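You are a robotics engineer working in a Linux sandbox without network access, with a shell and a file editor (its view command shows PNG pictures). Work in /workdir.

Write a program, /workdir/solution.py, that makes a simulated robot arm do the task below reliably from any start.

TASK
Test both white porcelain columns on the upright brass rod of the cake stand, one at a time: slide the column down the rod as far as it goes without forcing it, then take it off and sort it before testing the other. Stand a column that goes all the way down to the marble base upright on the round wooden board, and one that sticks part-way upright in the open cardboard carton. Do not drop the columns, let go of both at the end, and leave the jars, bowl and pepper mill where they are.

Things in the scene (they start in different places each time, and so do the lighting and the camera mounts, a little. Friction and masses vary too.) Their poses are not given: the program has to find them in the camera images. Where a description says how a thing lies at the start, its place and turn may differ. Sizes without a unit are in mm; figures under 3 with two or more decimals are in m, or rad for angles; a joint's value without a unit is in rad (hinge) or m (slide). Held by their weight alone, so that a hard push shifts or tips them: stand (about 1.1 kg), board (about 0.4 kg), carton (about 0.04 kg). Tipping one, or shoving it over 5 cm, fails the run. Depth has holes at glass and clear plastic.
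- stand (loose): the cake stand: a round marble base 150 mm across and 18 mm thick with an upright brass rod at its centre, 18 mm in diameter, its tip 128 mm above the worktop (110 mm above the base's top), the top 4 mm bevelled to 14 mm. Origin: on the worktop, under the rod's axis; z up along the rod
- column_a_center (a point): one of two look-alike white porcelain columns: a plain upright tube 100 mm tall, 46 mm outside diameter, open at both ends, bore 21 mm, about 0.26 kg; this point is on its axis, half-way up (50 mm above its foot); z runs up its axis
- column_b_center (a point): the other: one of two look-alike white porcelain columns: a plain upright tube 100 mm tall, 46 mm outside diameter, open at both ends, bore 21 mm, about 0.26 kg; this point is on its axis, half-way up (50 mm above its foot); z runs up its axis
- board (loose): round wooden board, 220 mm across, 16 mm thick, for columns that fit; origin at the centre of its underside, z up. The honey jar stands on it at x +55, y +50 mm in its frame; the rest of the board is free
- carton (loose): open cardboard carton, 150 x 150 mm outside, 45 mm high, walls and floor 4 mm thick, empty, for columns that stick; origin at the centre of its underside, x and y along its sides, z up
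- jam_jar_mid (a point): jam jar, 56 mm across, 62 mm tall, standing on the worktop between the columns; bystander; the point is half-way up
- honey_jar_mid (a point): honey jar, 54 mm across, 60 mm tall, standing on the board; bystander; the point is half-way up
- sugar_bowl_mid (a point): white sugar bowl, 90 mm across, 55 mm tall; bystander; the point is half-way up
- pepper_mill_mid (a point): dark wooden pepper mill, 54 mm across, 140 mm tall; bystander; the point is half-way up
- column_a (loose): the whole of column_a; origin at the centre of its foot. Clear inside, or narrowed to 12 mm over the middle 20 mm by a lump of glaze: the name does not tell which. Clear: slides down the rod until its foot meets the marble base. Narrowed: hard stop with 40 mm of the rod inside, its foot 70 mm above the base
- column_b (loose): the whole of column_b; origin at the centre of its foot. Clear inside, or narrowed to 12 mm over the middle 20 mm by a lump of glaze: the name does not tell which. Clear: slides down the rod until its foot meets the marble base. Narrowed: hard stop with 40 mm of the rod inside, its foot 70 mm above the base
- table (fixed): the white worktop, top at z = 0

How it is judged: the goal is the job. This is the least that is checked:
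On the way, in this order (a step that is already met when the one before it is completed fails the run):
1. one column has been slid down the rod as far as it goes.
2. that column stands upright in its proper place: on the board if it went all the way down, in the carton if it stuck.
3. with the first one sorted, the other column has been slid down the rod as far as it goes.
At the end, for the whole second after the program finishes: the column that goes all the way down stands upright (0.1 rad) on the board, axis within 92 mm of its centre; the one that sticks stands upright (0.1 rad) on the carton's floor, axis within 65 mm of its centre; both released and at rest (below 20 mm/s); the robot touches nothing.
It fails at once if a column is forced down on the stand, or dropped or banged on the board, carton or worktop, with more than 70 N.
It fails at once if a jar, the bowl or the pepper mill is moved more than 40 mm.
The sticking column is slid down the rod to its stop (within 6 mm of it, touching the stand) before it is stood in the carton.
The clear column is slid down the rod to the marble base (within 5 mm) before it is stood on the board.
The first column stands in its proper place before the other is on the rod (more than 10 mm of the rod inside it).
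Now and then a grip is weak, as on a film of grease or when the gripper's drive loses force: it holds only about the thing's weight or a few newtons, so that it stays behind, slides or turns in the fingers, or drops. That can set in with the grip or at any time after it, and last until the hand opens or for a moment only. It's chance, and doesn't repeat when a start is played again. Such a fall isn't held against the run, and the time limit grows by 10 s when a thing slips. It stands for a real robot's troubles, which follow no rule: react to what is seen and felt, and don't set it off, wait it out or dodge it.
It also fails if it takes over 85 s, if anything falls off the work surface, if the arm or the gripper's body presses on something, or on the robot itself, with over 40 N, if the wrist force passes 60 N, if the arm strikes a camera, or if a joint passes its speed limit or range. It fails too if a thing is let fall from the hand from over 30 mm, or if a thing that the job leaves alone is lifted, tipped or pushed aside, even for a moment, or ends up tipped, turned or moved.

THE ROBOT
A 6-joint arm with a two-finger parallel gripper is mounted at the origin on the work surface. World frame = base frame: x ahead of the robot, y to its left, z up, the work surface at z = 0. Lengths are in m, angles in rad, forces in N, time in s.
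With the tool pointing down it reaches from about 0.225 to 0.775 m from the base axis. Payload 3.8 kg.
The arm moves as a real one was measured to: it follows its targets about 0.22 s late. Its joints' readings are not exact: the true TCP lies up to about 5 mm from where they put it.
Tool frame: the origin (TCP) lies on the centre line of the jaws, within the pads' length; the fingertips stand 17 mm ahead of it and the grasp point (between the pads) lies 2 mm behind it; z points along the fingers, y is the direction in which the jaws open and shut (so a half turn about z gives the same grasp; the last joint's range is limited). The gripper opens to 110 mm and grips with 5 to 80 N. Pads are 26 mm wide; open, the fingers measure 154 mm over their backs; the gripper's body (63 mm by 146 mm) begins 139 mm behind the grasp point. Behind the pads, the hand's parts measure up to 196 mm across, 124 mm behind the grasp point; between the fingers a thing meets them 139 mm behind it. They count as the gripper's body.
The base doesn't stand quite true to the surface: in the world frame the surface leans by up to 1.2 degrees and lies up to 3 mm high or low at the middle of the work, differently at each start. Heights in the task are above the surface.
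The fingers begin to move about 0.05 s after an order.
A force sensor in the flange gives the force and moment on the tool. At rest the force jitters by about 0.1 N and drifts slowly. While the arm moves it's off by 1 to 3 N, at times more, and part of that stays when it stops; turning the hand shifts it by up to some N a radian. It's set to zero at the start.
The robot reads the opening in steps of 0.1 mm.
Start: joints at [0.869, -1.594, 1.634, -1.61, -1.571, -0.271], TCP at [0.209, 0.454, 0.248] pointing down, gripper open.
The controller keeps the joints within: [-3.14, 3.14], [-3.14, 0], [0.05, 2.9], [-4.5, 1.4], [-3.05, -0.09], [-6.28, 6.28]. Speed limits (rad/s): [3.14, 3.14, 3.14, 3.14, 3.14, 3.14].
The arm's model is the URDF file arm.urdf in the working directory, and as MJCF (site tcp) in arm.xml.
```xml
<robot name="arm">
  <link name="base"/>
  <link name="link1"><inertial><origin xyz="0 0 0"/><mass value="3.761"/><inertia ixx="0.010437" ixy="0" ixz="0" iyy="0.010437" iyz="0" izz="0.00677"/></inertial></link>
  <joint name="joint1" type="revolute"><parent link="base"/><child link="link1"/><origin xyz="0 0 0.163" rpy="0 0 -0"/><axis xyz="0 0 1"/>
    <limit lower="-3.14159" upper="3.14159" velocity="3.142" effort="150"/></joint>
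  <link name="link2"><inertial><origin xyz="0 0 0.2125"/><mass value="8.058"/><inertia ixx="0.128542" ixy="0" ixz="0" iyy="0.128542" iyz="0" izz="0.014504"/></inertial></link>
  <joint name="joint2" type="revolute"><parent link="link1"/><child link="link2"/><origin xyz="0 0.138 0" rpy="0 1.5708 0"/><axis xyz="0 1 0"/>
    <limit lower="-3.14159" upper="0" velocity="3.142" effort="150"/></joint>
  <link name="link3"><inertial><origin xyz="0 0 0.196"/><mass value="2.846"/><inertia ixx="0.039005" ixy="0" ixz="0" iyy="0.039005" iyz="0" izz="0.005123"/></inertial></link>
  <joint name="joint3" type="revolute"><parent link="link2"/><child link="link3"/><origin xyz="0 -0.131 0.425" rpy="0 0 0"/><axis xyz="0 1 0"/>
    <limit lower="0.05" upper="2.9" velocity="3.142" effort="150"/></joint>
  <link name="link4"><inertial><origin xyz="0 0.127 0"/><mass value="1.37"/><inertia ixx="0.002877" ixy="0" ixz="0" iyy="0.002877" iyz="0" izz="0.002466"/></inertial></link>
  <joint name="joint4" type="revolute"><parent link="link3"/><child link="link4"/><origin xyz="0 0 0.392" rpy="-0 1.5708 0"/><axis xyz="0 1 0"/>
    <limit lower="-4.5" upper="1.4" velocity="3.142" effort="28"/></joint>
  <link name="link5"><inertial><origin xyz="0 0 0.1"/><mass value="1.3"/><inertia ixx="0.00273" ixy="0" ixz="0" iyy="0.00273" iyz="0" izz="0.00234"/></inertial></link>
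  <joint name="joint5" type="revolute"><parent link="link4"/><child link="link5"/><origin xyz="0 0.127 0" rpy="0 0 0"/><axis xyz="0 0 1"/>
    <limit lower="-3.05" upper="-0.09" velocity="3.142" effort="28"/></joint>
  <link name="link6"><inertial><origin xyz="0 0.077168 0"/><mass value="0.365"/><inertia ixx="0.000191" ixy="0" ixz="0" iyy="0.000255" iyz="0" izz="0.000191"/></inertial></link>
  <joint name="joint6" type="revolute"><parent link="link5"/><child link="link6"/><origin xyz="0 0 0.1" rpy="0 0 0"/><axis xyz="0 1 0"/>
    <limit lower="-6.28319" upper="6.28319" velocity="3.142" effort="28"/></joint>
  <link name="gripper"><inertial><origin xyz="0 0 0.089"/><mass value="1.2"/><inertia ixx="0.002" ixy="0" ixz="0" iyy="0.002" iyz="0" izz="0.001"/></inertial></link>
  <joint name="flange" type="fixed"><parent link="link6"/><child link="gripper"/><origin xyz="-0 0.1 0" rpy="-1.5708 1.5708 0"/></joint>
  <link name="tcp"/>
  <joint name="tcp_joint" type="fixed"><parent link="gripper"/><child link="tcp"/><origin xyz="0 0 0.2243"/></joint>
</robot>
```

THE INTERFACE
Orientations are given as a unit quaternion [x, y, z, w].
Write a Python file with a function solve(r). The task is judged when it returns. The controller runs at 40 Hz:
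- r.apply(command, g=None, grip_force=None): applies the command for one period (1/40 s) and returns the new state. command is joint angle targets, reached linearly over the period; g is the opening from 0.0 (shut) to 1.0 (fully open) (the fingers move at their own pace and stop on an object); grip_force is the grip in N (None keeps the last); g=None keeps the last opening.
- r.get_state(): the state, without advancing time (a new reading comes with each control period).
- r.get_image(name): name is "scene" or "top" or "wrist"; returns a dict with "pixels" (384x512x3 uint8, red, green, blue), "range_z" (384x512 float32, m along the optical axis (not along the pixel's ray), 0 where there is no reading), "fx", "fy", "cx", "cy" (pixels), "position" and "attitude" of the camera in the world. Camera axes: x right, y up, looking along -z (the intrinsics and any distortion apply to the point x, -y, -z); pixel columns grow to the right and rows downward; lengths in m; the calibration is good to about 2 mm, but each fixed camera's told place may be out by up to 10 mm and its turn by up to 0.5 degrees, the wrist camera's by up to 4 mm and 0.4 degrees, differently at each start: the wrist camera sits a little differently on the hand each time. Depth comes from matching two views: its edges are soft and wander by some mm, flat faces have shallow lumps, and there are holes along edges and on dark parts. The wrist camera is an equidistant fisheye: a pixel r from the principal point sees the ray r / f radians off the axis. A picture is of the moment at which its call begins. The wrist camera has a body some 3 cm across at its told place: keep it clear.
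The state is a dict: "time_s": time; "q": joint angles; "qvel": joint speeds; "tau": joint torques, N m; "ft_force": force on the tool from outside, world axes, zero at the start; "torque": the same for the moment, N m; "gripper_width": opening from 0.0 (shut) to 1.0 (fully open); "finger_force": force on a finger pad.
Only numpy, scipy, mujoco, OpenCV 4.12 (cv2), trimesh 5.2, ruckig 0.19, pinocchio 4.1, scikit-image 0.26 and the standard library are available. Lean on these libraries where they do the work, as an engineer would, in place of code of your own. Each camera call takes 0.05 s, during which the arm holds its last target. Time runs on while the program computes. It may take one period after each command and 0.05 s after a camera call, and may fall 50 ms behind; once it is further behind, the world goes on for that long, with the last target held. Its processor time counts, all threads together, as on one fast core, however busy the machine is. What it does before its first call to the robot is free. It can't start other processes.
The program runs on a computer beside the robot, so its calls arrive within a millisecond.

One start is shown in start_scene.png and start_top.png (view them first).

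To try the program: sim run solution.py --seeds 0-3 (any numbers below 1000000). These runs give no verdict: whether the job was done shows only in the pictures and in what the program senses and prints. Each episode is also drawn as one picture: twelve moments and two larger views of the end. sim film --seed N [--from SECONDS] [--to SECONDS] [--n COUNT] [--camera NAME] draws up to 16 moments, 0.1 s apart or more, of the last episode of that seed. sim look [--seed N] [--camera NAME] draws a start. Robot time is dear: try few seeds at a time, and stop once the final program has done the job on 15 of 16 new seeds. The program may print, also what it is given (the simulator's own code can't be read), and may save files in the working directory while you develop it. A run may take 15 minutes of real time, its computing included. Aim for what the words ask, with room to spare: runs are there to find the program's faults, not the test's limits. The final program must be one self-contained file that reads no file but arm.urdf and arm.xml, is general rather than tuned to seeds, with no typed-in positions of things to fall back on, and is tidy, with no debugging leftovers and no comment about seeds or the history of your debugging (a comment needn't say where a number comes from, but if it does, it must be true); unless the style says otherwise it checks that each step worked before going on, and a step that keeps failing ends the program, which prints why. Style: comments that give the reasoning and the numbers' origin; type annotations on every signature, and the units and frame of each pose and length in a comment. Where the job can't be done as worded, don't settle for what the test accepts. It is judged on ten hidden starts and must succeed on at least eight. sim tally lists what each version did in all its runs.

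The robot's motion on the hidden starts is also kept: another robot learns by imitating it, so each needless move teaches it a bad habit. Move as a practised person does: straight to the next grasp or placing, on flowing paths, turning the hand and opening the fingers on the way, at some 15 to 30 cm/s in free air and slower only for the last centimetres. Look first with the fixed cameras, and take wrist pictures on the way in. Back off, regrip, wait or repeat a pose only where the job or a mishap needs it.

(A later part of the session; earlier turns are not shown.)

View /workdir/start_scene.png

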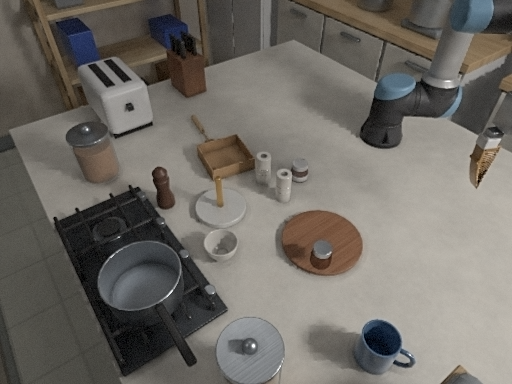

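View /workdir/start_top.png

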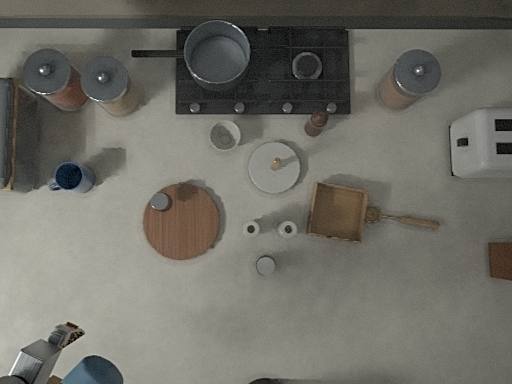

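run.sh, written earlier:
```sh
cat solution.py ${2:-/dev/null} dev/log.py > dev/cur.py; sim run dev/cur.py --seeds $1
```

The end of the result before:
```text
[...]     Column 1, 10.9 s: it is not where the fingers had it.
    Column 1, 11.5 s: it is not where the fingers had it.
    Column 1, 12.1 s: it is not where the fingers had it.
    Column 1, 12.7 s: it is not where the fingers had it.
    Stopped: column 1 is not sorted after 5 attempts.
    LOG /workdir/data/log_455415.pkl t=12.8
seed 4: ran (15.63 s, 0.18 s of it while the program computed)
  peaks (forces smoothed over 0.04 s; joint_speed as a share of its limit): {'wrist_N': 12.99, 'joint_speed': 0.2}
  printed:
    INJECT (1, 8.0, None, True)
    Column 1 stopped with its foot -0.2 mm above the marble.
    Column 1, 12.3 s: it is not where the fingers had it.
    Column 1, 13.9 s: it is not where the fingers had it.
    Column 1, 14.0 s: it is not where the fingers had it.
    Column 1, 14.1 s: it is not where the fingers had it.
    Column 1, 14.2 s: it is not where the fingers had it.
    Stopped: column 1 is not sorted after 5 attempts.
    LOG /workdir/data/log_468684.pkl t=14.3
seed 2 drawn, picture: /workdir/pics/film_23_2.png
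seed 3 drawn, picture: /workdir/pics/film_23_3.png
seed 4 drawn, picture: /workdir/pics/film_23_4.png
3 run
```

```bash
cd /workdir; python3 dev/t.py 475239 23.4 25.3 | cut -c1-120 | awk 'NR%2==0'; python3 - <<'E'
import pickle,glob,sys,numpy as np
sys.path.insert(0,'dev')
from base import *
K=Kin()
for f in glob.glob('data/log*'):
    S,I=pickle.load(open(f,'rb'));F=np.array([s[3]['ft_force'] for s in S]);z=np.array([K.fk(s[3]['q'])[0][2] for s in S]);g=np.array([s[1] for s in S])
    p=np.array([F[i]-np.median(F[max(0,i-31):i+1],0) for i in range(len(F))]);v=np.gradient(z)/.025
    big=np.convolve(p[:,2]>4,np.ones(9),'same')>0;m=(v<-.008)&(g==0)&~big
    if m.any():print(f,np.sort(p[m,2])[-4:].round(1),np.hypot(p[m,0],p[m,1]).max().round(1))
E
```

View /workdir/pics/film_23_2.png

```text
23.417 [584.6  39.9 219.4] [587.7  18.3 211.4] [ 2.3 -1.5 -1.9] 42.5 40.0
23.467 [582.8  52.6 219.6] [587.3  21.7 213.9] [ 2.  -2.7 -2. ] 42.5 40.0
23.517 [580.9  65.9 219.8] [586.5  27.2 215.7] [ 2.2 -1.8 -2.2] 42.5 40.0
23.567 [579.   79.3 220. ] [585.5  34.9 216.9] [ 2.7 -2.6 -2.7] 42.5 40.0
23.617 [577.1  92.6 220.2] [584.2  44.4 217.8] [ 1.9 -1.7 -2.8] 42.5 40.0
23.667 [575.2 106.  220.4] [582.8  55.2 218.5] [ 0.6 -1.  -2.6] 42.5 40.0
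23.717 [573.3 119.3 220.6] [581.3  66.9 219. ] [ 1.7 -1.1 -1.9] 42.5 40.0
23.767 [571.4 132.7 220.8] [579.6  79.2 219.4] [ 1.6 -0.4 -2. ] 42.5 40.0
23.817 [569.6 146.1 221.1] [577.9  91.9 219.7] [ 3.  -1.1 -2.7] 42.5 40.0
23.867 [567.7 159.4 221.3] [576.1 104.8 220. ] [ 1.5 -0.8 -2.2] 42.5 40.0
23.917 [565.8 172.8 221.5] [574.3 117.8 220.3] [ 2.5 -1.4 -2.9] 42.5 40.0
23.967 [563.9 186.2 221.7] [572.5 131.  220.5] [ 1.8 -1.4 -3.1] 42.5 40.0
24.017 [562.  199.5 221.9] [570.6 144.2 220.8] [ 2.  -0.2 -3.1] 42.5 40.0
24.067 [560.1 212.9 222.1] [568.8 157.5 221. ] [ 1.6 -0.2 -3.4] 42.5 40.0
24.117 [558.2 226.3 222.3] [566.9 170.8 221.2] [ 2.4 -0.  -2.2] 42.5 40.0
24.167 [556.3 239.6 222.5] [565.1 184.1 221.4] [ 1.7 -0.9 -2. ] 42.7 25.1
24.217 [554.4 253.  222.7] [563.2 197.4 221.6] [ 2.7 -0.5 -1.1] 42.9 22.1
24.267 [552.5 266.4 222.9] [561.3 210.8 221.8] [ 2.4 -1.2 -2.5] 42.2 40.0
24.317 [550.7 279.7 223.1] [559.4 224.1 222.1] [ 1.3 -0.9 -1.7] 42.2 40.0
24.367 [548.8 293.1 223.4] [557.5 237.4 222.3] [ 1.5 -1.  -2. ] 42.2 40.0
24.417 [546.9 306.5 223.6] [555.7 250.8 222.5] [ 1.9 -1.  -1.9] 42.2 40.0
24.467 [545.  319.8 223.8] [553.8 264.1 222.8] [ 1.3 -1.  -2. ] 42.2 40.0
24.517 [543.1 333.1 224. ] [551.9 277.5 223. ] [ 1.7 -1.9 -2. ] 42.2 40.0
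24.617 [550.9 284.1 223.1] [548.1 303.9 223.4] [ 2.5  1.  -2.2] 41.1 80.0
24.667 [550.9 283.1 223.1] [546.6 313.3 223.6] [-1.5 12.7 -2.6] 41.0 80.0
24.717 [550.9 279.7 223. ] [546.8 311.1 223.3] [-0.   2.2 -2.9] 41.0 80.0
24.767 [550.8 272.6 222.9] [547.9 304.1 223.1] [ 1.5 -0.1 -2.8] 41.0 80.0
24.817 [550.8 263.2 222.2] [549.  296.5 223. ] [ 1.9 -0.4 -3.2] 41.0 80.0
24.867 [550.7 254.1 220. ] [549.7 288.8 222.9] [ 1.6  0.5 -2.7] 41.0 80.0
24.917 [550.7 247.8 215.2] [550.2 280.8 222.6] [ 2.2 -0.1 -2.3] 41.0 80.0
24.967 [550.7 244.9 207.7] [550.6 272.5 221.7] [ 1.8 -0.6 -1.5] 41.0 80.0
25.017 [550.6 244.3 198.1] [550.9 264.8 219.6] [ 1.9 -1.9 -1.4] 41.0 80.0
25.067 [550.6 244.4 187.5] [551.  258.5 216. ] [ 2.5 -1.2 -1.4] 41.0 80.0
25.117 [550.5 244.5 176.7] [551.1 253.8 210.5] [ 2.  -1.6 -1.3] 41.0 80.0
25.167 [550.4 244.7 165.9] [551.1 250.6 203.5] [ 1.9 -1.5 -1.3] 41.0 80.0
25.217 [550.4 244.8 155.1] [551.1 248.5 195.2] [ 2.3 -1.6 -0.7] 41.0 80.0
25.267 [550.3 245.  144.3] [551.1 247.2 186. ] [ 2.2 -1.8 -1.9] 41.0 80.0
data/log_464846.pkl [1.1 1.2 1.2 1.8] 2.5
data/log_472670.pkl [1.2 1.3 1.5 2.1] 2.2
data/log_462964.pkl [0.4 0.5] 0.8
data/log_507218.pkl [1.6 1.7 1.8 1.9] 2.4
data/log_455415.pkl [0.8 0.8 0.9 1. ] 2.2
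data/log_468684.pkl [0.8 0.9 1.  1. ] 1.8
data/log_436826.pkl [1.5 1.5 1.8 1.8] 2.7
data/log_475239.pkl [1.3 1.4 1.6 1.6] 3.5
```

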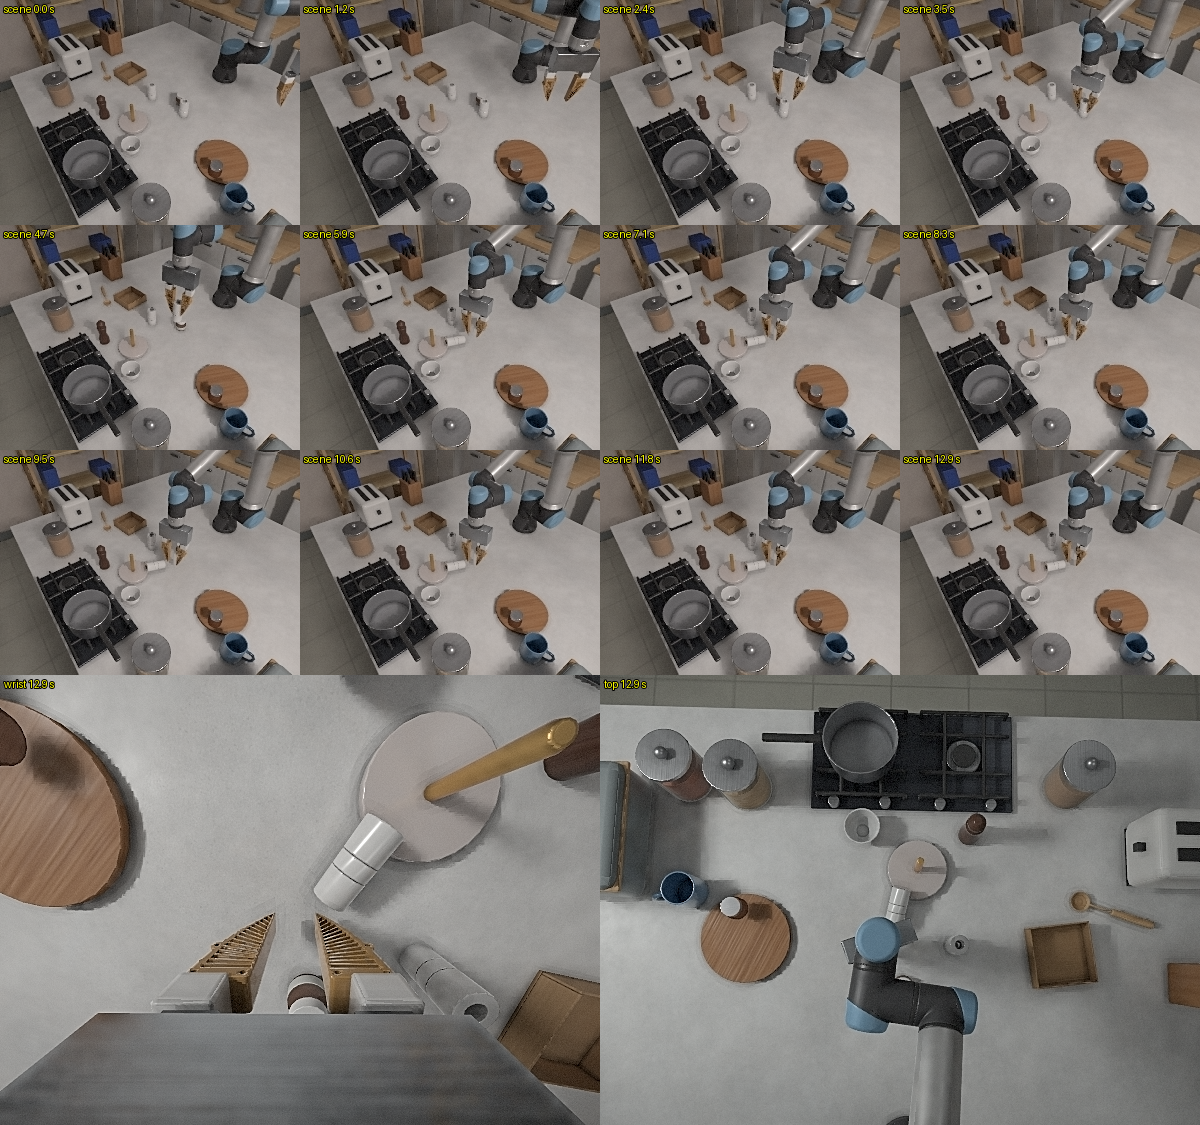

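```bash
cd /workdir; PYTHONPATH=dev python3 - <<'E'
import ed
from ed import rep
def between(a,b,new):
    i=ed.s.index(a);j=ed.s.index(b,i);rep(ed.s[i:j],new)
rep("TOUCH = 4.0 ","TOUCH = 3.5 ")
between("    def halt(self)","    def picture(",'''    def halt(self, coast: bool = False) -> None:
        """Stop where the hand is, as the command is ahead of it and would go on pressing.

        With `coast` it runs out sideways, where a jolt could shake a weakly held column loose.
        """
        position, axes = self.tool()
        command = self.SMOOTHING @ self.trail
        yaw = bearing(np.cross(axes[:, 1], UP), command[3])
        self.trail[:] = command if coast else np.r_[position, yaw, np.arcsin(axes[2, 0])]
        self.trail[:, 2] = position[2]
        self.waypoints.clear()

''')
rep("- self.share(self.ring(0.0, 0.06), 0.012)","- 0.5 * self.share(self.ring(0.0, 0.06), 0.012)")
between("        self.rod = view.find_rod()","    def register(",'''        self.top_shift: Array | None = None  # m, from the top camera's places to the true ones
        self.survey(view, np.zeros(3))

    def survey(self, view: HeightMap, shift: Array) -> None:
        """Find everything but the columns; `shift` (m) corrects the top camera's places."""
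        self.rod = view.find_rod() + shift[:2]  # m, x and y
        self.places = {"board": view.find_board_spot() + shift,  # m, where a column's foot goes
                       "carton": view.find_carton_spot() + shift}
        points = view.raised_points() + shift
        apart = [tube_distance(points, column) > 0.012 for column in self.columns]
        self.fixtures = points[np.all(apart, axis=0)]  # m, tops of everything but the columns

''')
rep("""        self.rod_views: deque""","""        self.weak_for = 0.0  # s for which the pads' force has been low
        self.rod_views: deque""")
rep("""        if self.arm.state["finger_force"] < GRIP / 2:
            raise Mishap("the grip went weak")
""","""        self.tighten_if_weak()
        if self.weak_for > 0.11:  # the fingers answer an order in 0.05 s: squeezing has not helped
            raise Mishap("the grip went weak")

    def tighten_if_weak(self) -> None:
        \"\"\"Squeeze harder as soon as the pads' force sags.\"\"\"
        if self.arm.state["finger_force"] < 0.8 * GRIP:
            self.arm.grip = HARDEST_GRIP
            self.weak_for += PERIOD
        else:
            self.weak_for = 0.0
""")
between("    def check_held(","    def read_verdict",'''    def check_held(self, tolerance: float = SLIP) -> None:
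        """See that the column has kept its place in the fingers, to within `tolerance` (m)."""
        slip = self.measure_held()
        if slip > tolerance:
            raise Mishap(f"it slid {1000 * slip:.0f} mm in the fingers")
        if slip > SLIP:
            self.arm.grip = HARDEST_GRIP
            self.say(f"it slid {1000 * slip:.0f} mm in the fingers, which is allowed for")

''')
rep('''                print(f"Column {self.index + 1} stands in its place: the {self.verdict}.")
''','''                self.say(f"it stands in its place, the {self.verdict}")
''')
rep('''                print(f"Column {self.index + 1}, {self.arm.state['time_s']:.1f} s: {mishap}.")
''','''                self.say(str(mishap))
''')
rep('''            print(f"Column {self.index + 1} stopped with its foot "
                  f"{1000 * (self.column.foot[2] - BASE_TOP):.1f} mm above the marble.")
''','''            self.say(f"it stopped {1000 * (self.column.foot[2] - BASE_TOP):.1f} mm above the marble")
''')
rep('''    def on_rod(self)''','''    def say(self, news: str) -> None:
        """Print news of this column."""
        print(f"{self.arm.state['time_s']:4.1f} s, column {self.index + 1}: {news}.")

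    def on_rod(self)''')
between("        # The picture comes as late","        if on_rod:  # the hand starts",'''        # The picture must show some lift, yet come before the lead point has to turn the corner.
        arm.run_until(lambda: not arm.waypoints
                      or (not on_rod and self.column.foot[2] > foot[2] + 0.035))
        self.check_held()
''')
rep("""        arm.run_out()
        self.check_held()

    def test""","""        arm.run_out()
        self.check_held(HEADROOM / 2)  # nearly there: going on is now the quickest way to support

    def test""")
between("    def feel_for_stop","    def place(",'''    def feel_for_stop(self) -> None:
        """Follow the waypoints until something bears the column, or to their end."""
        arm = self.arm
        arm.watch = self.tighten_if_weak
        arm.run_until(lambda: arm.push()[2] > TOUCH or np.linalg.norm(arm.push()) > BUMP
                      or not self.jaws_filled(), 0.5)
        arm.halt()
        if not self.jaws_filled():
            raise Mishap("it slipped out of the fingers")

''')
between("        felt = self.feel_for_stop()","    def release(",'''        self.land(spot[2])

    def land(self, support: float) -> None:
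        """Finish lowering onto a support of known height (m), and let go only if it is there."""
        self.feel_for_stop()
        if self.column.foot[2] > support + STOP_TOLERANCE:
            self.measure_held()  # it may have come down early by sliding in the fingers
            if self.column.foot[2] > support + 0.02:  # more than it may be let fall
                raise Mishap("it was stopped well above its support")
        self.release()

''')
between("        arm.halt()\n        foot, yaw, rod =","        # Free worktop, the place",'''        arm.halt(coast=True)
        pose, rod = arm.lead, self.layout.rod
        foot, yaw = pose[:3] + tool_axes(pose) @ self.held.foot, pose[3]  # once the hand is still
        if self.on_rod() or (self.verdict and span(foot, rod) < BORE_RADIUS - ROD_TIP_RADIUS):
            stop = BASE_TOP if self.verdict == "board" or foot[2] < STUCK_FOOT - 0.01 else STUCK_FOOT
            arm.head_for((self.holding(rod, min(foot[2], stop + CREEP_GAP), yaw), ON_ROD / 2),
                         (self.holding(rod, stop - STOP_TOLERANCE, yaw), CREEP))
            self.land(stop)
            return
''')
rep("""            arm.head_for(*((self.holding(place, height, yaw), FAST) for place in (foot, spot)))
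            arm.run_out()
""","""            arm.head_for((self.holding(foot, height, yaw), FAST / 2))
            arm.run_until(lambda: self.column.foot[2] > tallest)
            arm.head_for(*arm.waypoints, (self.holding(spot, height, yaw), FAST))
            arm.run_out()
""")
between("    def search(self)","def solve(",'''    def search(self) -> None:
        """Find the column: from where the hand is, else from higher up, else from the top camera."""
        arm, layout = self.arm, self.layout
        on_rod = standing_at(np.r_[layout.rod, (BASE_TOP + STUCK_FOOT) / 2])
        above_all = STUCK_FOOT + COLUMN_LENGTH + HEADROOM + FINGERTIP
        for pose in (arm.lead, np.r_[arm.lead[:2], above_all, arm.lead[3], 0.0]):
            arm.head_for((pose, FAST))
            arm.arrive(0.01)
            found = self.at_rest(lambda: self.standing_nearby(self.column, on_rod))
            if found:
                layout.columns[self.index] = found
                return
        # It has toppled, and may have rolled anywhere and pushed the light carton on its way.
        arm.head_for((self.lookout, FAST))
        arm.arrive(0.03)
        shift = np.zeros(3) if layout.top_shift is None else layout.top_shift
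        found = self.at_rest(lambda: find_stray_column(
            HeightMap(arm.picture("top"), arm.level).white + shift, self.obstacles, 0.003))
        if found is None:
            raise Mishap("no camera finds it at rest")
        layout.columns[self.index] = found
        layout.survey(HeightMap(arm.picture("top"), arm.level), shift)

    def standing_nearby(self, *guesses: Tube) -> Tube | None:
        """The column if the wrist camera sees it standing, at one of the guesses or elsewhere."""
        white = self.camera.look()[0]
        found = next(filter(None, (fit_tube(white, guess) for guess in guesses)), None)
        found = found or find_stray_column(thin(white, 8000), self.obstacles, 0.001)
        return found if found and found.lean < TIPPING else None

    @staticmethod
    def at_rest(find: Callable[[], Tube | None]) -> Tube | None:
        """The column once three sightings agree, as it may rock or roll; None if it is unseen."""
        centres: deque[Array] = deque(maxlen=3)
        for _ in range(30):
            found = find()
            if found is None:
                return None
            centres.append(found.centre)
            sideways = tube_coordinates(np.array(centres), found)[0]
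            if len(centres) == 3 and sideways.max() < 0.0015:
                return found
        return None

    def plan_stand_up(self, last_foot: Array) -> tuple[Array, Array, Array]:
        """The column's axis towards its top, the pose to take it in, and the spot (m) to stand it
        on. `last_foot` (m) is where its foot was before it fell.

        The hand takes it leaning towards its top and ends leaning the other way, which shares out
        the quarter turn and keeps the wrist well above the worktop.
        """
        column, obstacles = self.column, self.obstacles
        obstacles = np.vstack([obstacles[span(obstacles, column.centre) < 0.1],
                               thin(obstacles[obstacles[:, 2] > 0.03], 1500)])
        plans = []
        for end, side, share in product((1, -1), (1, -1), (0.5, 0.35, 0.65)):
            axis = end * column.axis
            lean = side * np.arccos(axis[2])
            turn = [bearing(side * axis, bearing(column.centre)), share * lean]
            if abs(lean) > 2.0 or self.arm.wrist_clearance(np.r_[column.centre, turn],
                                                           obstacles) < 0.02:
                continue
            # Its ends look alike; a toppled column's top is likely the end that fell outwards.
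            cost = (2 * (axis[:2] @ (column.centre - last_foot)[:2] < 0) + abs(share - 0.5)
                    + 0.3 * abs(turn[0] - self.arm.lead[3]))
            # The leaning pads reach 21 mm below the TCP, so it is kept a little above the axis.
            for above, along in product((0.005, 0.011), (0.0, 0.018, -0.018)):
                pose = np.r_[column.centre + UP * above + axis * along, turn]
                room = hand_clearance(pose, obstacles)
                if room > 0:
                    plans.append((cost + 300 * max(0.008 - room, 0.0) + 30 * (above + abs(along)),
                                  axis, pose, lean))
        for _, axis, pose, lean in sorted(plans, key=lambda plan: plan[0]):
            spot = self.free_spot(column.centre, pose[3:] - [0.0, lean])
            if spot is not None:
                return axis, pose, spot
        raise GiveUp("the fallen column lies where the hand cannot take it")

    def stand_up(self, last_foot: Array) -> None:
        """Stand the fallen column on the worktop; its foot was at `last_foot` (m) before."""
        arm, rough = self.arm, self.column.centre
        axis, grasp, spot = self.plan_stand_up(last_foot)
        self.layout.columns[self.index] = Tube(rough, axis)
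        up = np.r_[UP, 0.0, 0.0]
        arm.watch = self.watch_way
        self.reach_over(grasp + 0.12 * up)
        arm.arrive(0.01)
        self.locate()
        grasp[:3] += self.column.centre - rough
        grasp[3] += bearing(self.column.axis, bearing(axis)) - bearing(axis)
        arm.head_for((grasp + 0.07 * up, FAST / 2), (grasp + 0.01 * up, FAST / 3), (grasp, ENTRY))
        self.close_on_column()
        # It swings upright only once it is above everything within its own length.
        height = tallest_between(self.obstacles, grasp, spot, COLUMN_LENGTH) + HEADROOM
        upright = self.holding(spot, height, grasp[3])
        arm.head_for((np.r_[grasp[:2], upright[2] + 0.01, grasp[3:]], FAST / 2), (upright, FAST / 2))
        arm.arrive(0.01)
        self.measure_held()
        self.set_down(spot, grasp[3])


''')
rep("ATTEMPTS = 5 ","TIPPING = np.arctan2(2 * COLUMN_RADIUS, COLUMN_LENGTH)  # rad: leaning less, a column rocks back\nATTEMPTS = 5 ")
E
python3 dev/p.py | grep -o "carton [0-9./]*" | xargs
echo "{462964:(1,1.3,.3,False),455415:(1,2.9,None,True),468684:(1,8.0,.3,True)}" > dev/plan.txt
sh dev/run.sh 2-4 dev/inj.py
```

```text
carton 0.78/0.27 carton 0.72/0.37 carton 0.70/0.36 carton 0.75/0.31 carton 0.67/0.35 carton 0.81/0.32 carton 0.77/0.33 carton 0.82/0.29 carton 0.83/0.29 carton 0.77/0.31 carton 0.70/0.36 carton 0.81/0.32 carton 0.67/0.35 carton 0.72/0.37 carton 0.78/0.27 carton 0.77/0.33
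seed 2: ran (43.43 s, 0.31 s of it while the program computed)
  peaks (forces smoothed over 0.04 s; joint_speed as a share of its limit): {'wrist_N': 9.17, 'joint_speed': 0.38}
  printed:
    INJECT (1, 1.3, 0.3, False)
     4.9 s, column 1: the grip went weak.
     5.1 s, column 1: it slipped out of the fingers.
    24.2 s, column 1: it stopped 0.1 mm above the marble.
    29.6 s, column 1: it stands in its place, the board.
    36.9 s, column 2: it stopped 69.9 mm above the marble.
    41.6 s, column 2: it stands in its place, the carton.
    LOG /workdir/data/log_462964.pkl t=42.1
seed 3: ran (37.84 s, 0.22 s of it while the program computed)
  peaks (forces smoothed over 0.04 s; joint_speed as a share of its limit): {'wrist_N': 8.54, 'joint_speed': 0.35}
  printed:
    INJECT (1, 2.9, None, True)
    10.0 s, column 1: it is not where the fingers had it.
    18.3 s, column 1: it stopped 69.5 mm above the marble.
    22.9 s, column 1: it stands in its place, the carton.
    31.3 s, column 2: it stopped -0.3 mm above the marble.
    36.0 s, column 2: it stands in its place, the board.
    LOG /workdir/data/log_455415.pkl t=36.5
seed 4: ran (41.53 s, 0.38 s of it while the program computed)
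  peaks (forces smoothed over 0.04 s; joint_speed as a share of its limit): {'wrist_N': 8.33, 'joint_speed': 0.37}
  printed:
    INJECT (1, 8.0, 0.3, True)
     9.5 s, column 1: it stopped -0.3 mm above the marble.
    11.9 s, column 1: it slipped out of the fingers.
    28.0 s, column 1: it stands in its place, the board.
    35.0 s, column 2: it stopped 69.5 mm above the marble.
    39.7 s, column 2: it stands in its place, the carton.
    LOG /workdir/data/log_468684.pkl t=40.2
seed 2 drawn, picture: /workdir/pics/film_26_2.png
seed 3 drawn, picture: /workdir/pics/film_26_3.png
seed 4 drawn, picture: /workdir/pics/film_26_4.png
3 run
```

```bash
cd /workdir; sim film --seed 4 --from 11.5 --to 28 --n 16; sim film --seed 3 --from 6 --to 18 --n 16; sim tally | tail -3
```

```text
picture: /workdir/pics/part_0_4.png
picture: /workdir/pics/part_1_3.png
version 6, dev/cur.py: 4 runs, on seeds 0,2-4; peak wrist force 13 N, highest fall 130 mm, largest shift of a thing to be left alone 0 mm
version 7, dev/cur.py: 3 runs, on seeds 2-4; peak wrist force 9 N, highest fall 118 mm, largest shift of a thing to be left alone 0 mm
The program as it stands hasn't run.
```

View /workdir/pics/part_0_4.png

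View /workdir/pics/part_1_3.png

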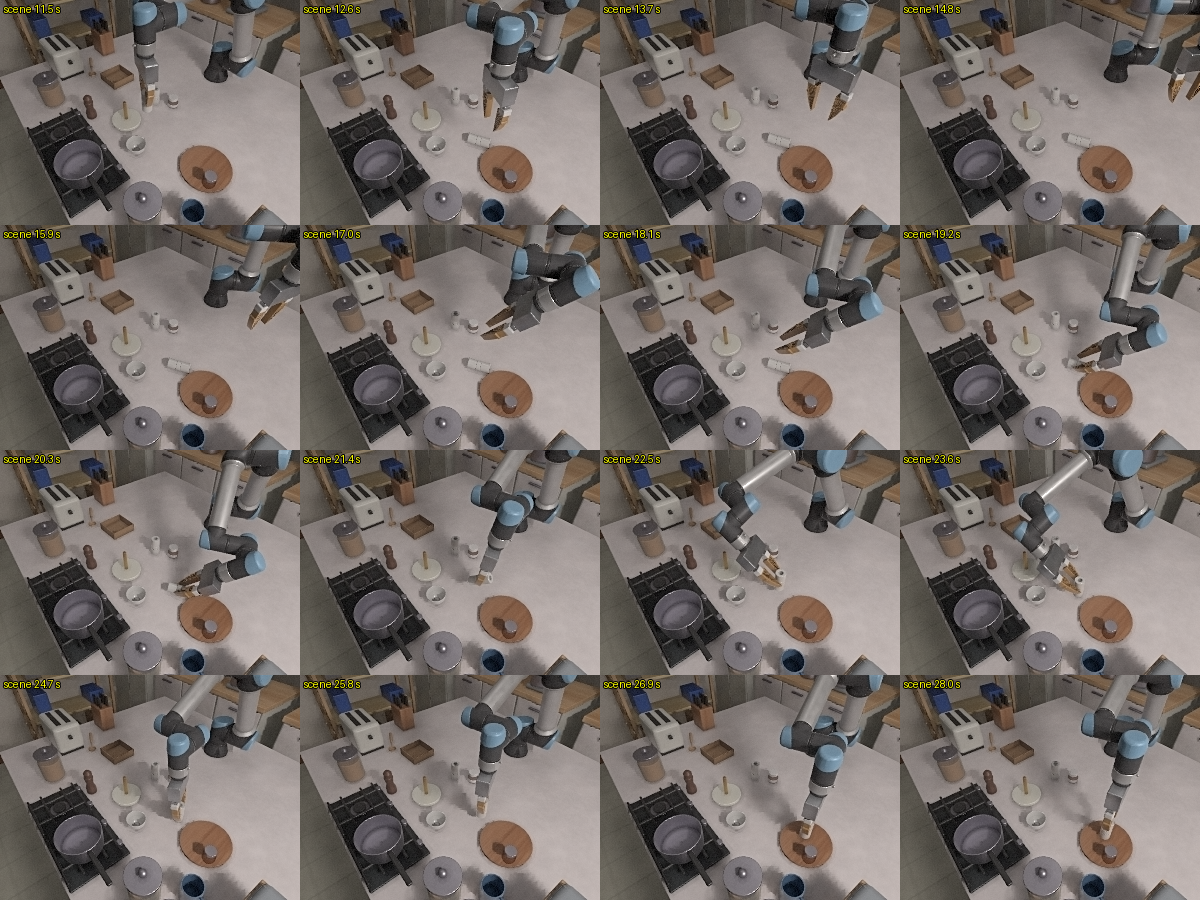

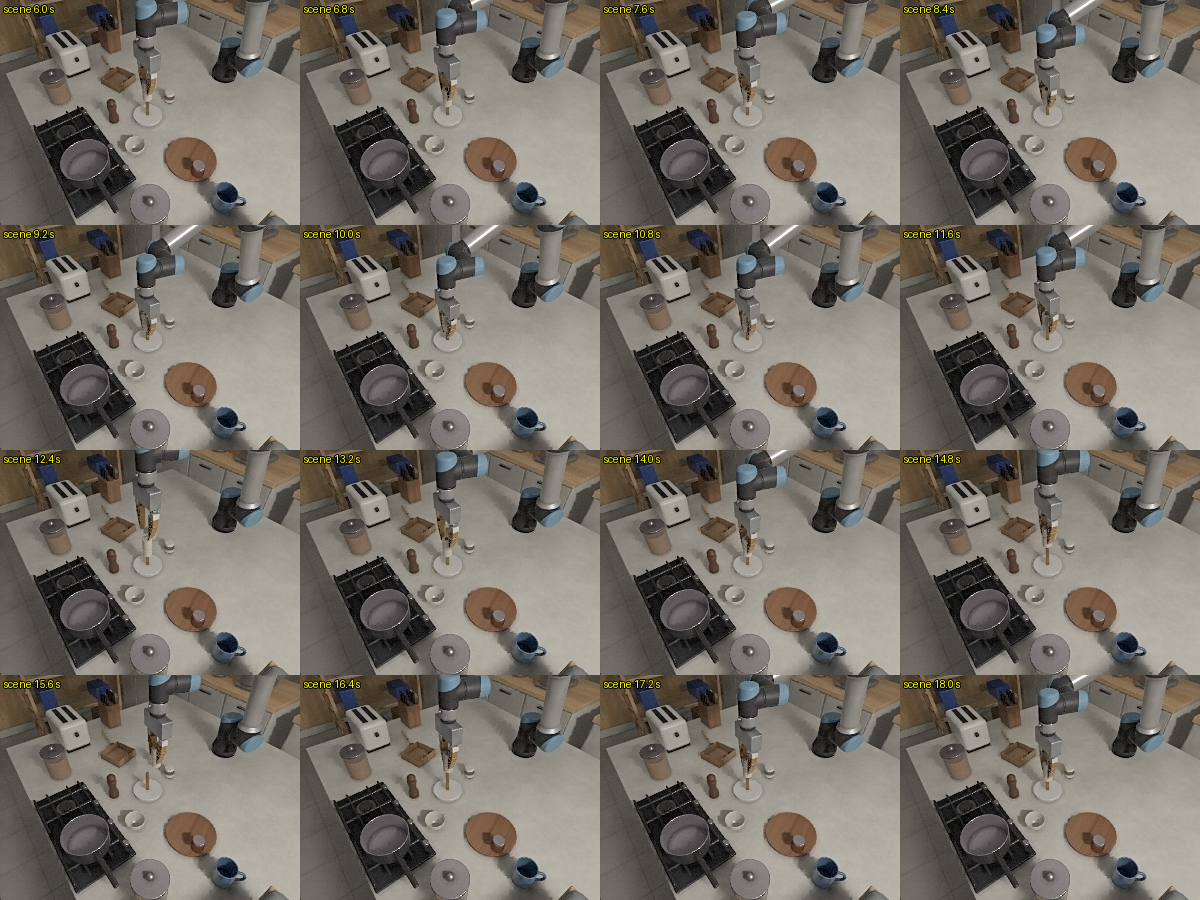

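```bash
cd /workdir; cat > dev/d.py <<'E'
import sys;sys.path.insert(0,'dev')
from replay import *
S,I,arm,cam,L=load('455415')
for n,s,im in I[3:]:
    if n!='wrist':continue
    arm.state=s;w,c=cam.points_in(im)
    if 9<s['time_s']<19:
        f=fit_tube(w,standing_at(np.r_[L.rod,.053]));g=fit_tube(w,standing_at(np.r_[L.rod,.014]));print(s['time_s'],arm.tool()[0],f and (f.foot,f.lean),g and (g.foot,g.lean))
E
python3 dev/d.py
```

```text
10.0417 [ 0.5868 -0.003   0.0656] None None
11.1167 [ 0.5869 -0.003   0.0694] None None
12.2167 [ 0.5874 -0.0031  0.2267] (array([ 0.5858, -0.0034,  0.0875]), 0.025631298474151083) (array([ 0.5848, -0.0033,  0.0722]), 0.03312189279757962)
12.3167 [ 0.5871 -0.003   0.2303] (array([ 0.5858, -0.0037,  0.0874]), 0.025726579978716062) (array([ 0.5852, -0.0037,  0.0726]), 0.028409632548297325)
12.4167 [ 0.587  -0.003   0.2318] (array([ 0.5858, -0.0035,  0.0875]), 0.0251557680012424) (array([ 0.5851, -0.0041,  0.0726]), 0.03436481511859355)
13.8917 [ 0.5867 -0.003   0.1274] (array([ 0.5857, -0.0032,  0.0876]), 0.022490683263435774) (array([ 0.5855, -0.0031,  0.0731]), 0.020472041524908148)
14.4917 [ 0.5863 -0.003   0.1566] (array([ 0.5859, -0.0032,  0.1119]), 0.012779216342916627) None
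14.6417 [ 0.5863 -0.003   0.1747] (array([ 0.5859, -0.0027,  0.1118]), 0.007325211230476431) None
14.7667 [ 0.5861 -0.003   0.1858] None None
15.0417 [ 0.5841 -0.0027  0.1959] None None
15.6667 [0.5379 0.003  0.1976] None None
18.2667 [ 0.5852 -0.0027  0.1274] (array([ 0.5854, -0.0026,  0.0875]), 0.0040312793947185005) (array([ 0.5852, -0.0029,  0.0726]), 0.006268217897551773)
18.8667 [ 0.5851 -0.0027  0.1569] (array([ 0.5852, -0.0025,  0.111 ]), 0.002366291006046173) None
```

```bash
cd /workdir; PYTHONPATH=dev python3 - <<'E'
import ed
from ed import rep
def between(a,b,new):
    i=ed.s.index(a);j=ed.s.index(b,i);rep(ed.s[i:j],new)
rep("""    The guess may be out by some 15 mm sideways and by half a length along its axis.
    \"\"\"
    points = points[np.linalg.norm(points - tube.centre, axis=1) < 1.1 * COLUMN_LENGTH]
""","""    The guess may be out by some 15 mm; an upright one, which may have slid, by a length in height.
    \"\"\"
    extent = COLUMN_LENGTH * (1.6 if tube.lean < TIPPING else 0.85)
    points = points[np.linalg.norm(points - tube.centre, axis=1) < extent]
""")
rep("""    return tube if np.mean(np.abs(fit.fun) < 2) > 0.8 else None
""","""    fitting = np.abs(fit.fun) < 2
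    radius = tube_coordinates(near, tube)[0]
    on_end = fitting & (radius > BORE_RADIUS + 0.003) & (radius < COLUMN_RADIUS - 0.003)
    if tube.lean < TIPPING and on_end.mean() < 0.03:
        return None  # without its top face in sight, its height would be a guess
    return tube if fitting.mean() > 0.8 else None
""")
rep("""        self.trail[:] = command if coast else np.r_[position, yaw, np.arcsin(axes[2, 0])]
""","""        measured = np.r_[position, yaw, np.arcsin(axes[2, 0])]
        self.trail[:] = (measured + command) / 2 if coast else measured
""")
between("        start = self.arm.lead\n        height = tallest","    def locate(",'''        arm, start = self.arm, self.arm.lead
        tallest = max(tallest_between(self.obstacles, start, pose, 0.08),
                      self.column.centre[2] + COLUMN_LENGTH / 2)
        height = tallest + HEADROOM + FINGERTIP
        rise, cross = ((np.r_[p[:2], max(p[2], height), p[3:]], FAST) for p in (start, pose))
        arm.head_for(rise)
        # It rises some 55 mm more before it has moved sideways by the fingers' spare room.
        arm.run_until(lambda: arm.tool()[0][2] > height - 0.055)
        arm.head_for(*arm.waypoints, cross)
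        arm.run_out()

''')
between("        # The picture must show some lift","        arm.head_for(*arm.waypoints, (self.holding(place",'''        # The picture must show some lift, yet come before the lead point has to turn the corner.
        arm.run_until(lambda: not arm.waypoints or self.column.foot[2] > foot[2] + 0.035)
        self.check_held()
        if on_rod and arm.waypoints:  # a column that lagged on the rod would drag the stand over
            arm.run_out()
            self.check_held()
        # The hand starts sideways about 0.25 s after the order, by when the foot is well clear.
        beside = tallest_between(self.obstacles, foot, foot, COLUMN_RADIUS + 0.025)
        arm.run_until(lambda: self.column.foot[2] > beside - 0.006)
''')
rep("""        arm.run_until(lambda: arm.tool()[0][2] > top - 0.01)
""","")
rep("""        over = self.holding(rod, ROD_TIP, yaw)
        over[2] = arm.lead[2]
""","""        over = self.holding(rod, ROD_TIP + HEADROOM, yaw)
        over[2] = max(over[2], arm.lead[2])
""")
rep("""        white = self.camera.look()[0]
        found = next(""","""        white = self.camera.look()[0]
        white = white[tube_distance(white, self.layout.columns[1 - self.index]) > 0.008]
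        found = next(""")
E
python3 dev/d.py | cut -c1-170 | head -7
echo "{472670:(1,2.9,None,True),464846:(2,6.0,.3,True),507218:(2,1.5,.07,True),436826:(1,5.9,.3,True)}" > dev/plan.txt
sh dev/run.sh 1-1 dev/inj.py; sh dev/run.sh 5-7 dev/inj.py
```

```text
10.0417 [ 0.5868 -0.003   0.0656] None None
11.1167 [ 0.5869 -0.003   0.0694] None None
12.2167 [ 0.5874 -0.0031  0.2267] (array([ 0.5858, -0.0034,  0.0875]), 0.025631298474151083) (array([ 0.5858, -0.0034,  0.0875]), 0.025631298474151083)
12.3167 [ 0.5871 -0.003   0.2303] (array([ 0.5858, -0.0037,  0.0874]), 0.025726579978716062) (array([ 0.5858, -0.0037,  0.0874]), 0.025726579978716062)
12.4167 [ 0.587  -0.003   0.2318] (array([ 0.5858, -0.0035,  0.0875]), 0.0251557680012424) (array([ 0.5858, -0.0035,  0.0875]), 0.0251557680012424)
13.8917 [ 0.5867 -0.003   0.1274] (array([ 0.5858, -0.0034,  0.0876]), 0.022602191226989213) (array([ 0.5857, -0.0032,  0.0876]), 0.022490674302048968)
14.4917 [ 0.5863 -0.003   0.1566] (array([ 0.5861, -0.003 ,  0.1167]), 0.010411848073652197) (array([ 0.5861, -0.003 ,  0.1167]), 0.010411833734428267)
seed 1: ran (32.77 s, 0.25 s of it while the program computed)
  peaks (forces smoothed over 0.04 s; joint_speed as a share of its limit): {'wrist_N': 6.71, 'joint_speed': 0.22}
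  printed:
    INJECT (1, 2.9, None, True)
    10.0 s, column 1: it stopped -0.2 mm above the marble.
    10.7 s, column 1: it slid 43 mm in the fingers.
    16.9 s, column 1: it stands in its place, the board.
    20.1 s, column 2: the grip went weak.
    26.3 s, column 2: it stopped 69.6 mm above the marble.
    30.8 s, column 2: it stands in its place, the carton.
    LOG /workdir/data/log_472670.pkl t=31.4
seed 1 drawn, picture: /workdir/pics/film_27_1.png
1 run
seed 5: ran (31.59 s, 0.32 s of it while the program computed)
  peaks (forces smoothed over 0.04 s; joint_speed as a share of its limit): {'wrist_N': 9.04, 'joint_speed': 0.54}
  printed:
    INJECT (2, 6.0, 0.3, True)
    10.0 s, column 1: it stopped 0.2 mm above the marble.
    15.1 s, column 1: it stands in its place, the board.
    22.9 s, column 2: it stopped 70.1 mm above the marble.
    25.0 s, column 2: it was stopped well above its support.
    25.2 s, column 2: it is not where the fingers had it.
    25.3 s, column 2: it slipped out of the fingers.
    Stopped: the fallen column lies where the hand cannot take it.
    LOG /workdir/data/log_464846.pkl t=30.3
seed 6: ran (32.81 s, 0.21 s of it while the program computed)
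  peaks (forces smoothed over 0.04 s; joint_speed as a share of its limit): {'wrist_N': 8.33, 'joint_speed': 0.27}
  printed:
    INJECT (2, 1.5, 0.07, True)
     9.4 s, column 1: it stopped 0.1 mm above the marble.
    14.5 s, column 1: it stands in its place, the board.
    20.1 s, column 2: it slid 26 mm in the fingers.
    26.9 s, column 2: it stopped 70.0 mm above the marble.
    30.9 s, column 2: it stands in its place, the carton.
    LOG /workdir/data/log_507218.pkl t=31.5
seed 7: ran (19.85 s, 0.3 s of it while the program computed)
  peaks (forces smoothed over 0.04 s; joint_speed as a share of its limit): {'wrist_N': 8.37, 'joint_speed': 0.76}
  printed:
    INJECT (1, 5.9, 0.3, True)
     7.4 s, column 1: it stopped 70.2 mm above the marble.
     9.6 s, column 1: it was stopped well above its support.
     9.9 s, column 1: it slipped out of the fingers.
    Stopped: the path leaves the arm's reach.
    LOG /workdir/data/log_436826.pkl t=18.6
seed 5 drawn, picture: /workdir/pics/film_30_5.png
seed 6 drawn, picture: /workdir/pics/film_30_6.png
seed 7 drawn, picture: /workdir/pics/film_30_7.png
3 run
```

View /workdir/pics/film_30_5.png

View /workdir/pics/film_30_7.png

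```bash
cd /workdir; python3 dev/t.py 472670 19.9 21.2 | awk 'NR%2==0'; python3 -c "
import pickle,numpy as np
S,I=pickle.load(open('data/log_436826.pkl','rb'))
for s in S[-130::12]+S[-1:]:print(round(s[3]['time_s'],2),s[0].round(2))"
```

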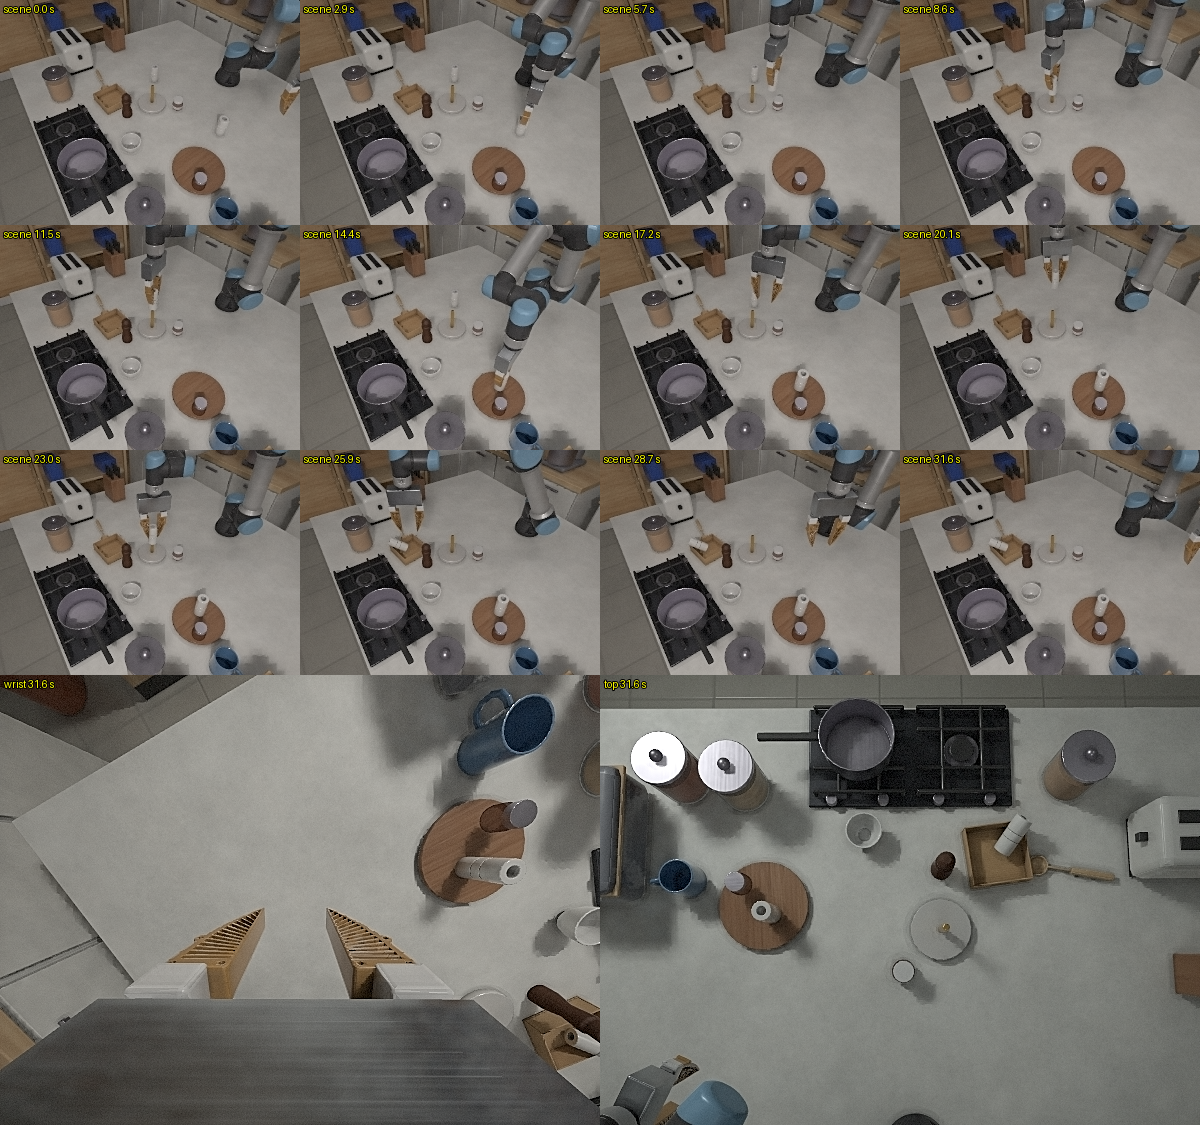

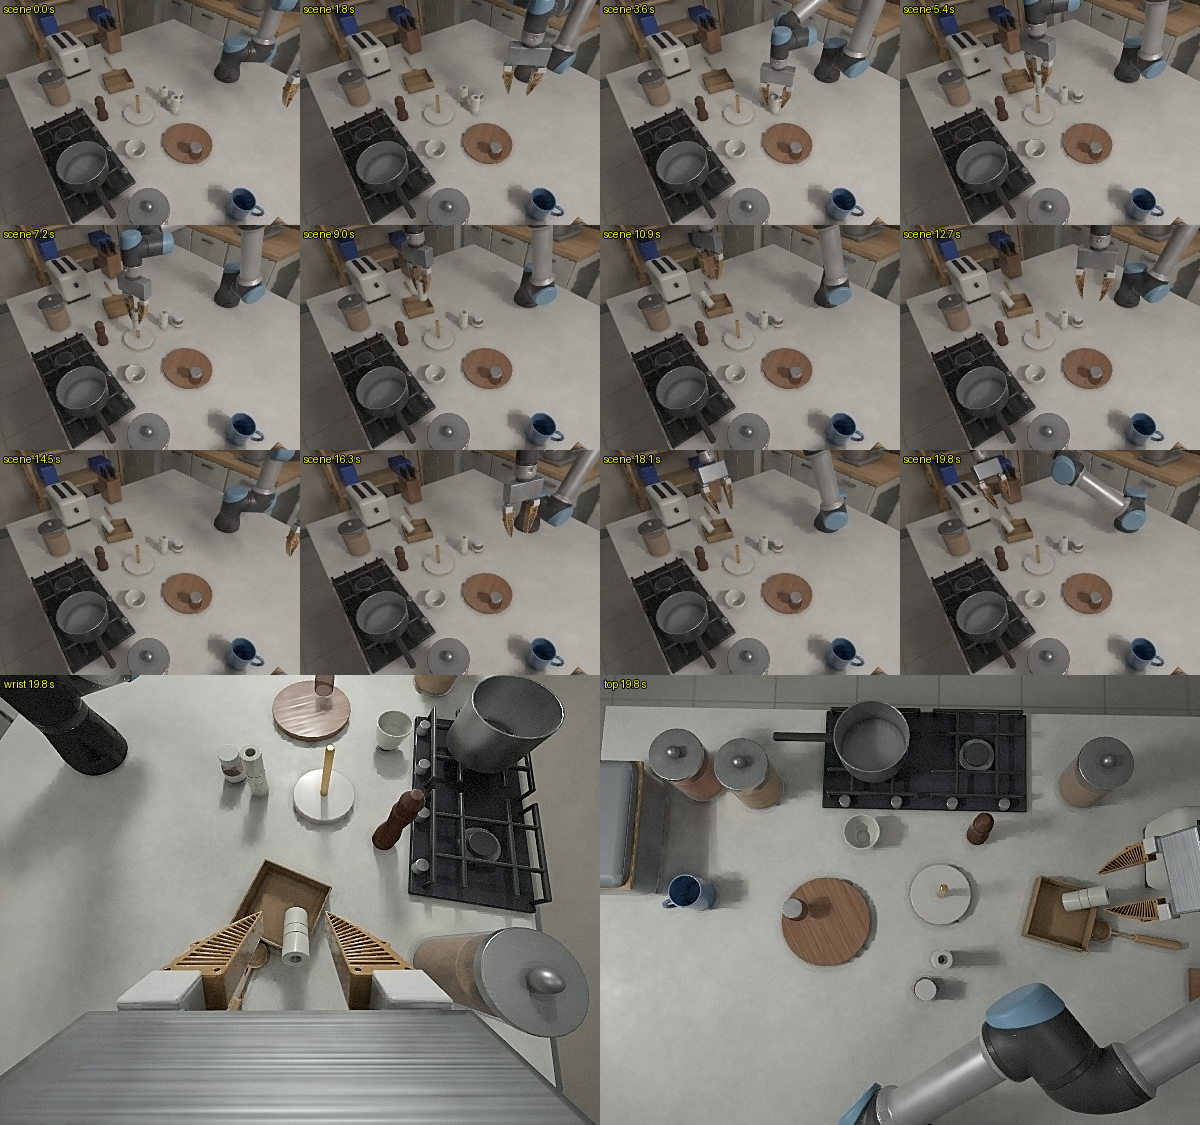

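```text
19.967 [448.3 -40.1  58.7] [448.5 -40.2  59. ] [-6.5  0.3  5.8] 42.6 40.4
20.017 [448.3 -40.1  59.7] [448.5 -40.2  59. ] [-6.6  0.1  6. ] 42.6 40.4
20.067 [448.4 -40.2  63.4] [448.5 -40.2  59. ] [-5.2 -0.6  1.4] 42.9 21.3
20.117 [448.5 -40.2  70.8] [448.3 -40.1  59.3] [-5.  -0.4 -1.6] 43.2 17.7
20.167 [448.3 -40.1  59.8] [448.1 -40.1  60.6] [-5.1 -0.1 -2.8] 43.2 17.3
20.217 [448.3 -40.1  59.7] [448.3 -40.1  63. ] [-5.7  0.2  0.5] 43.2 17.3
20.267 [448.3 -40.1  59.6] [448.6 -40.2  63.5] [-5.8  0.2  1.2] 43.2 17.3
20.317 [448.3 -40.1  59.4] [448.6 -40.2  62.9] [-5.2  0.3  1. ] 43.2 17.3
20.367 [448.3 -40.1  59. ] [448.5 -40.2  62. ] [-5.   0.4  1.2] 43.2 17.3
20.417 [448.3 -40.1  58.5] [448.5 -40.1  61.2] [-4.6  0.7  1.1] 43.2 17.3
20.467 [448.3 -40.1  58. ] [448.5 -40.1  60.5] [-4.6 -0.1  1.3] 43.2 17.3
20.517 [448.3 -40.1  57.4] [448.5 -40.1  59.9] [-4.9  0.2  2. ] 43.2 17.3
20.567 [448.3 -40.1  56.9] [448.4 -40.2  59.3] [-4.6 -0.2  2.5] 43.2 17.4
20.617 [448.3 -40.1  56.3] [448.5 -40.1  58.8] [-4.9 -0.6  2. ] 43.2 17.2
20.667 [448.3 -40.1  55.8] [448.4 -40.1  58.2] [-4.6 -0.5  2.2] 43.2 17.3
20.717 [448.3 -40.1  55.2] [448.5 -40.1  57.6] [-5.  -0.5  2.6] 43.2 17.3
20.767 [448.3 -40.1  54.7] [448.4 -40.1  57.1] [-5.3 -0.6  2.6] 43.2 17.3
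20.817 [448.3 -40.1  54.1] [448.4 -40.2  56.5] [-5.1 -0.5  2.2] 43.2 17.3
20.867 [448.3 -40.1  53.6] [448.4 -40.2  56. ] [-5.1 -0.5  1.7] 43.2 17.3
20.917 [448.3 -40.1  53. ] [448.4 -40.1  55.4] [-5.4 -0.3  1.6] 43.2 17.3
20.967 [448.2 -40.1  52.5] [448.4 -40.2  54.9] [-4.8 -0.   2.1] 43.2 17.3
21.017 [448.2 -40.1  52. ] [448.4 -40.1  54.3] [-4.7 -0.2  2.1] 43.2 17.3
21.067 [448.2 -40.1  51.6] [448.4 -40.1  53.8] [-4.9 -0.3  2.2] 43.2 17.3
21.117 [448.2 -40.1  51.4] [448.4 -40.1  53.3] [-4.9 -0.4  1.9] 43.2 17.3
21.167 [448.2 -40.1  51.3] [448.4 -40.2  52.8] [-4.5 -0.4  1.6] 43.2 17.3
15.22 [ 0.71 -1.74  1.79 -1.67 -1.55 -0.48]
15.53 [ 0.48 -1.87  1.91 -1.68 -1.51 -0.75]
15.82 [ 0.21 -1.96  1.99 -1.66 -1.45 -1.07]
16.12 [-0.06 -1.99  2.01 -1.63 -1.39 -1.4 ]
16.43 [-0.31 -1.95  1.99 -1.59 -1.35 -1.7 ]
16.73 [-0.49 -1.84  1.92 -1.57 -1.32 -1.95]
17.02 [-0.62 -1.69  1.81 -1.54 -1.31 -2.15]
17.32 [-0.72 -1.51  1.65 -1.49 -1.3  -2.3 ]
17.62 [-0.78 -1.32  1.44 -1.4  -1.3  -2.43]
17.93 [-0.83 -1.11  1.16 -1.28 -1.3  -2.54]
18.23 [-0.86 -0.86  0.77 -1.08 -1.31 -2.63]
18.45 [-0.88 -0.53  0.17 -0.77 -1.32 -2.69]
```

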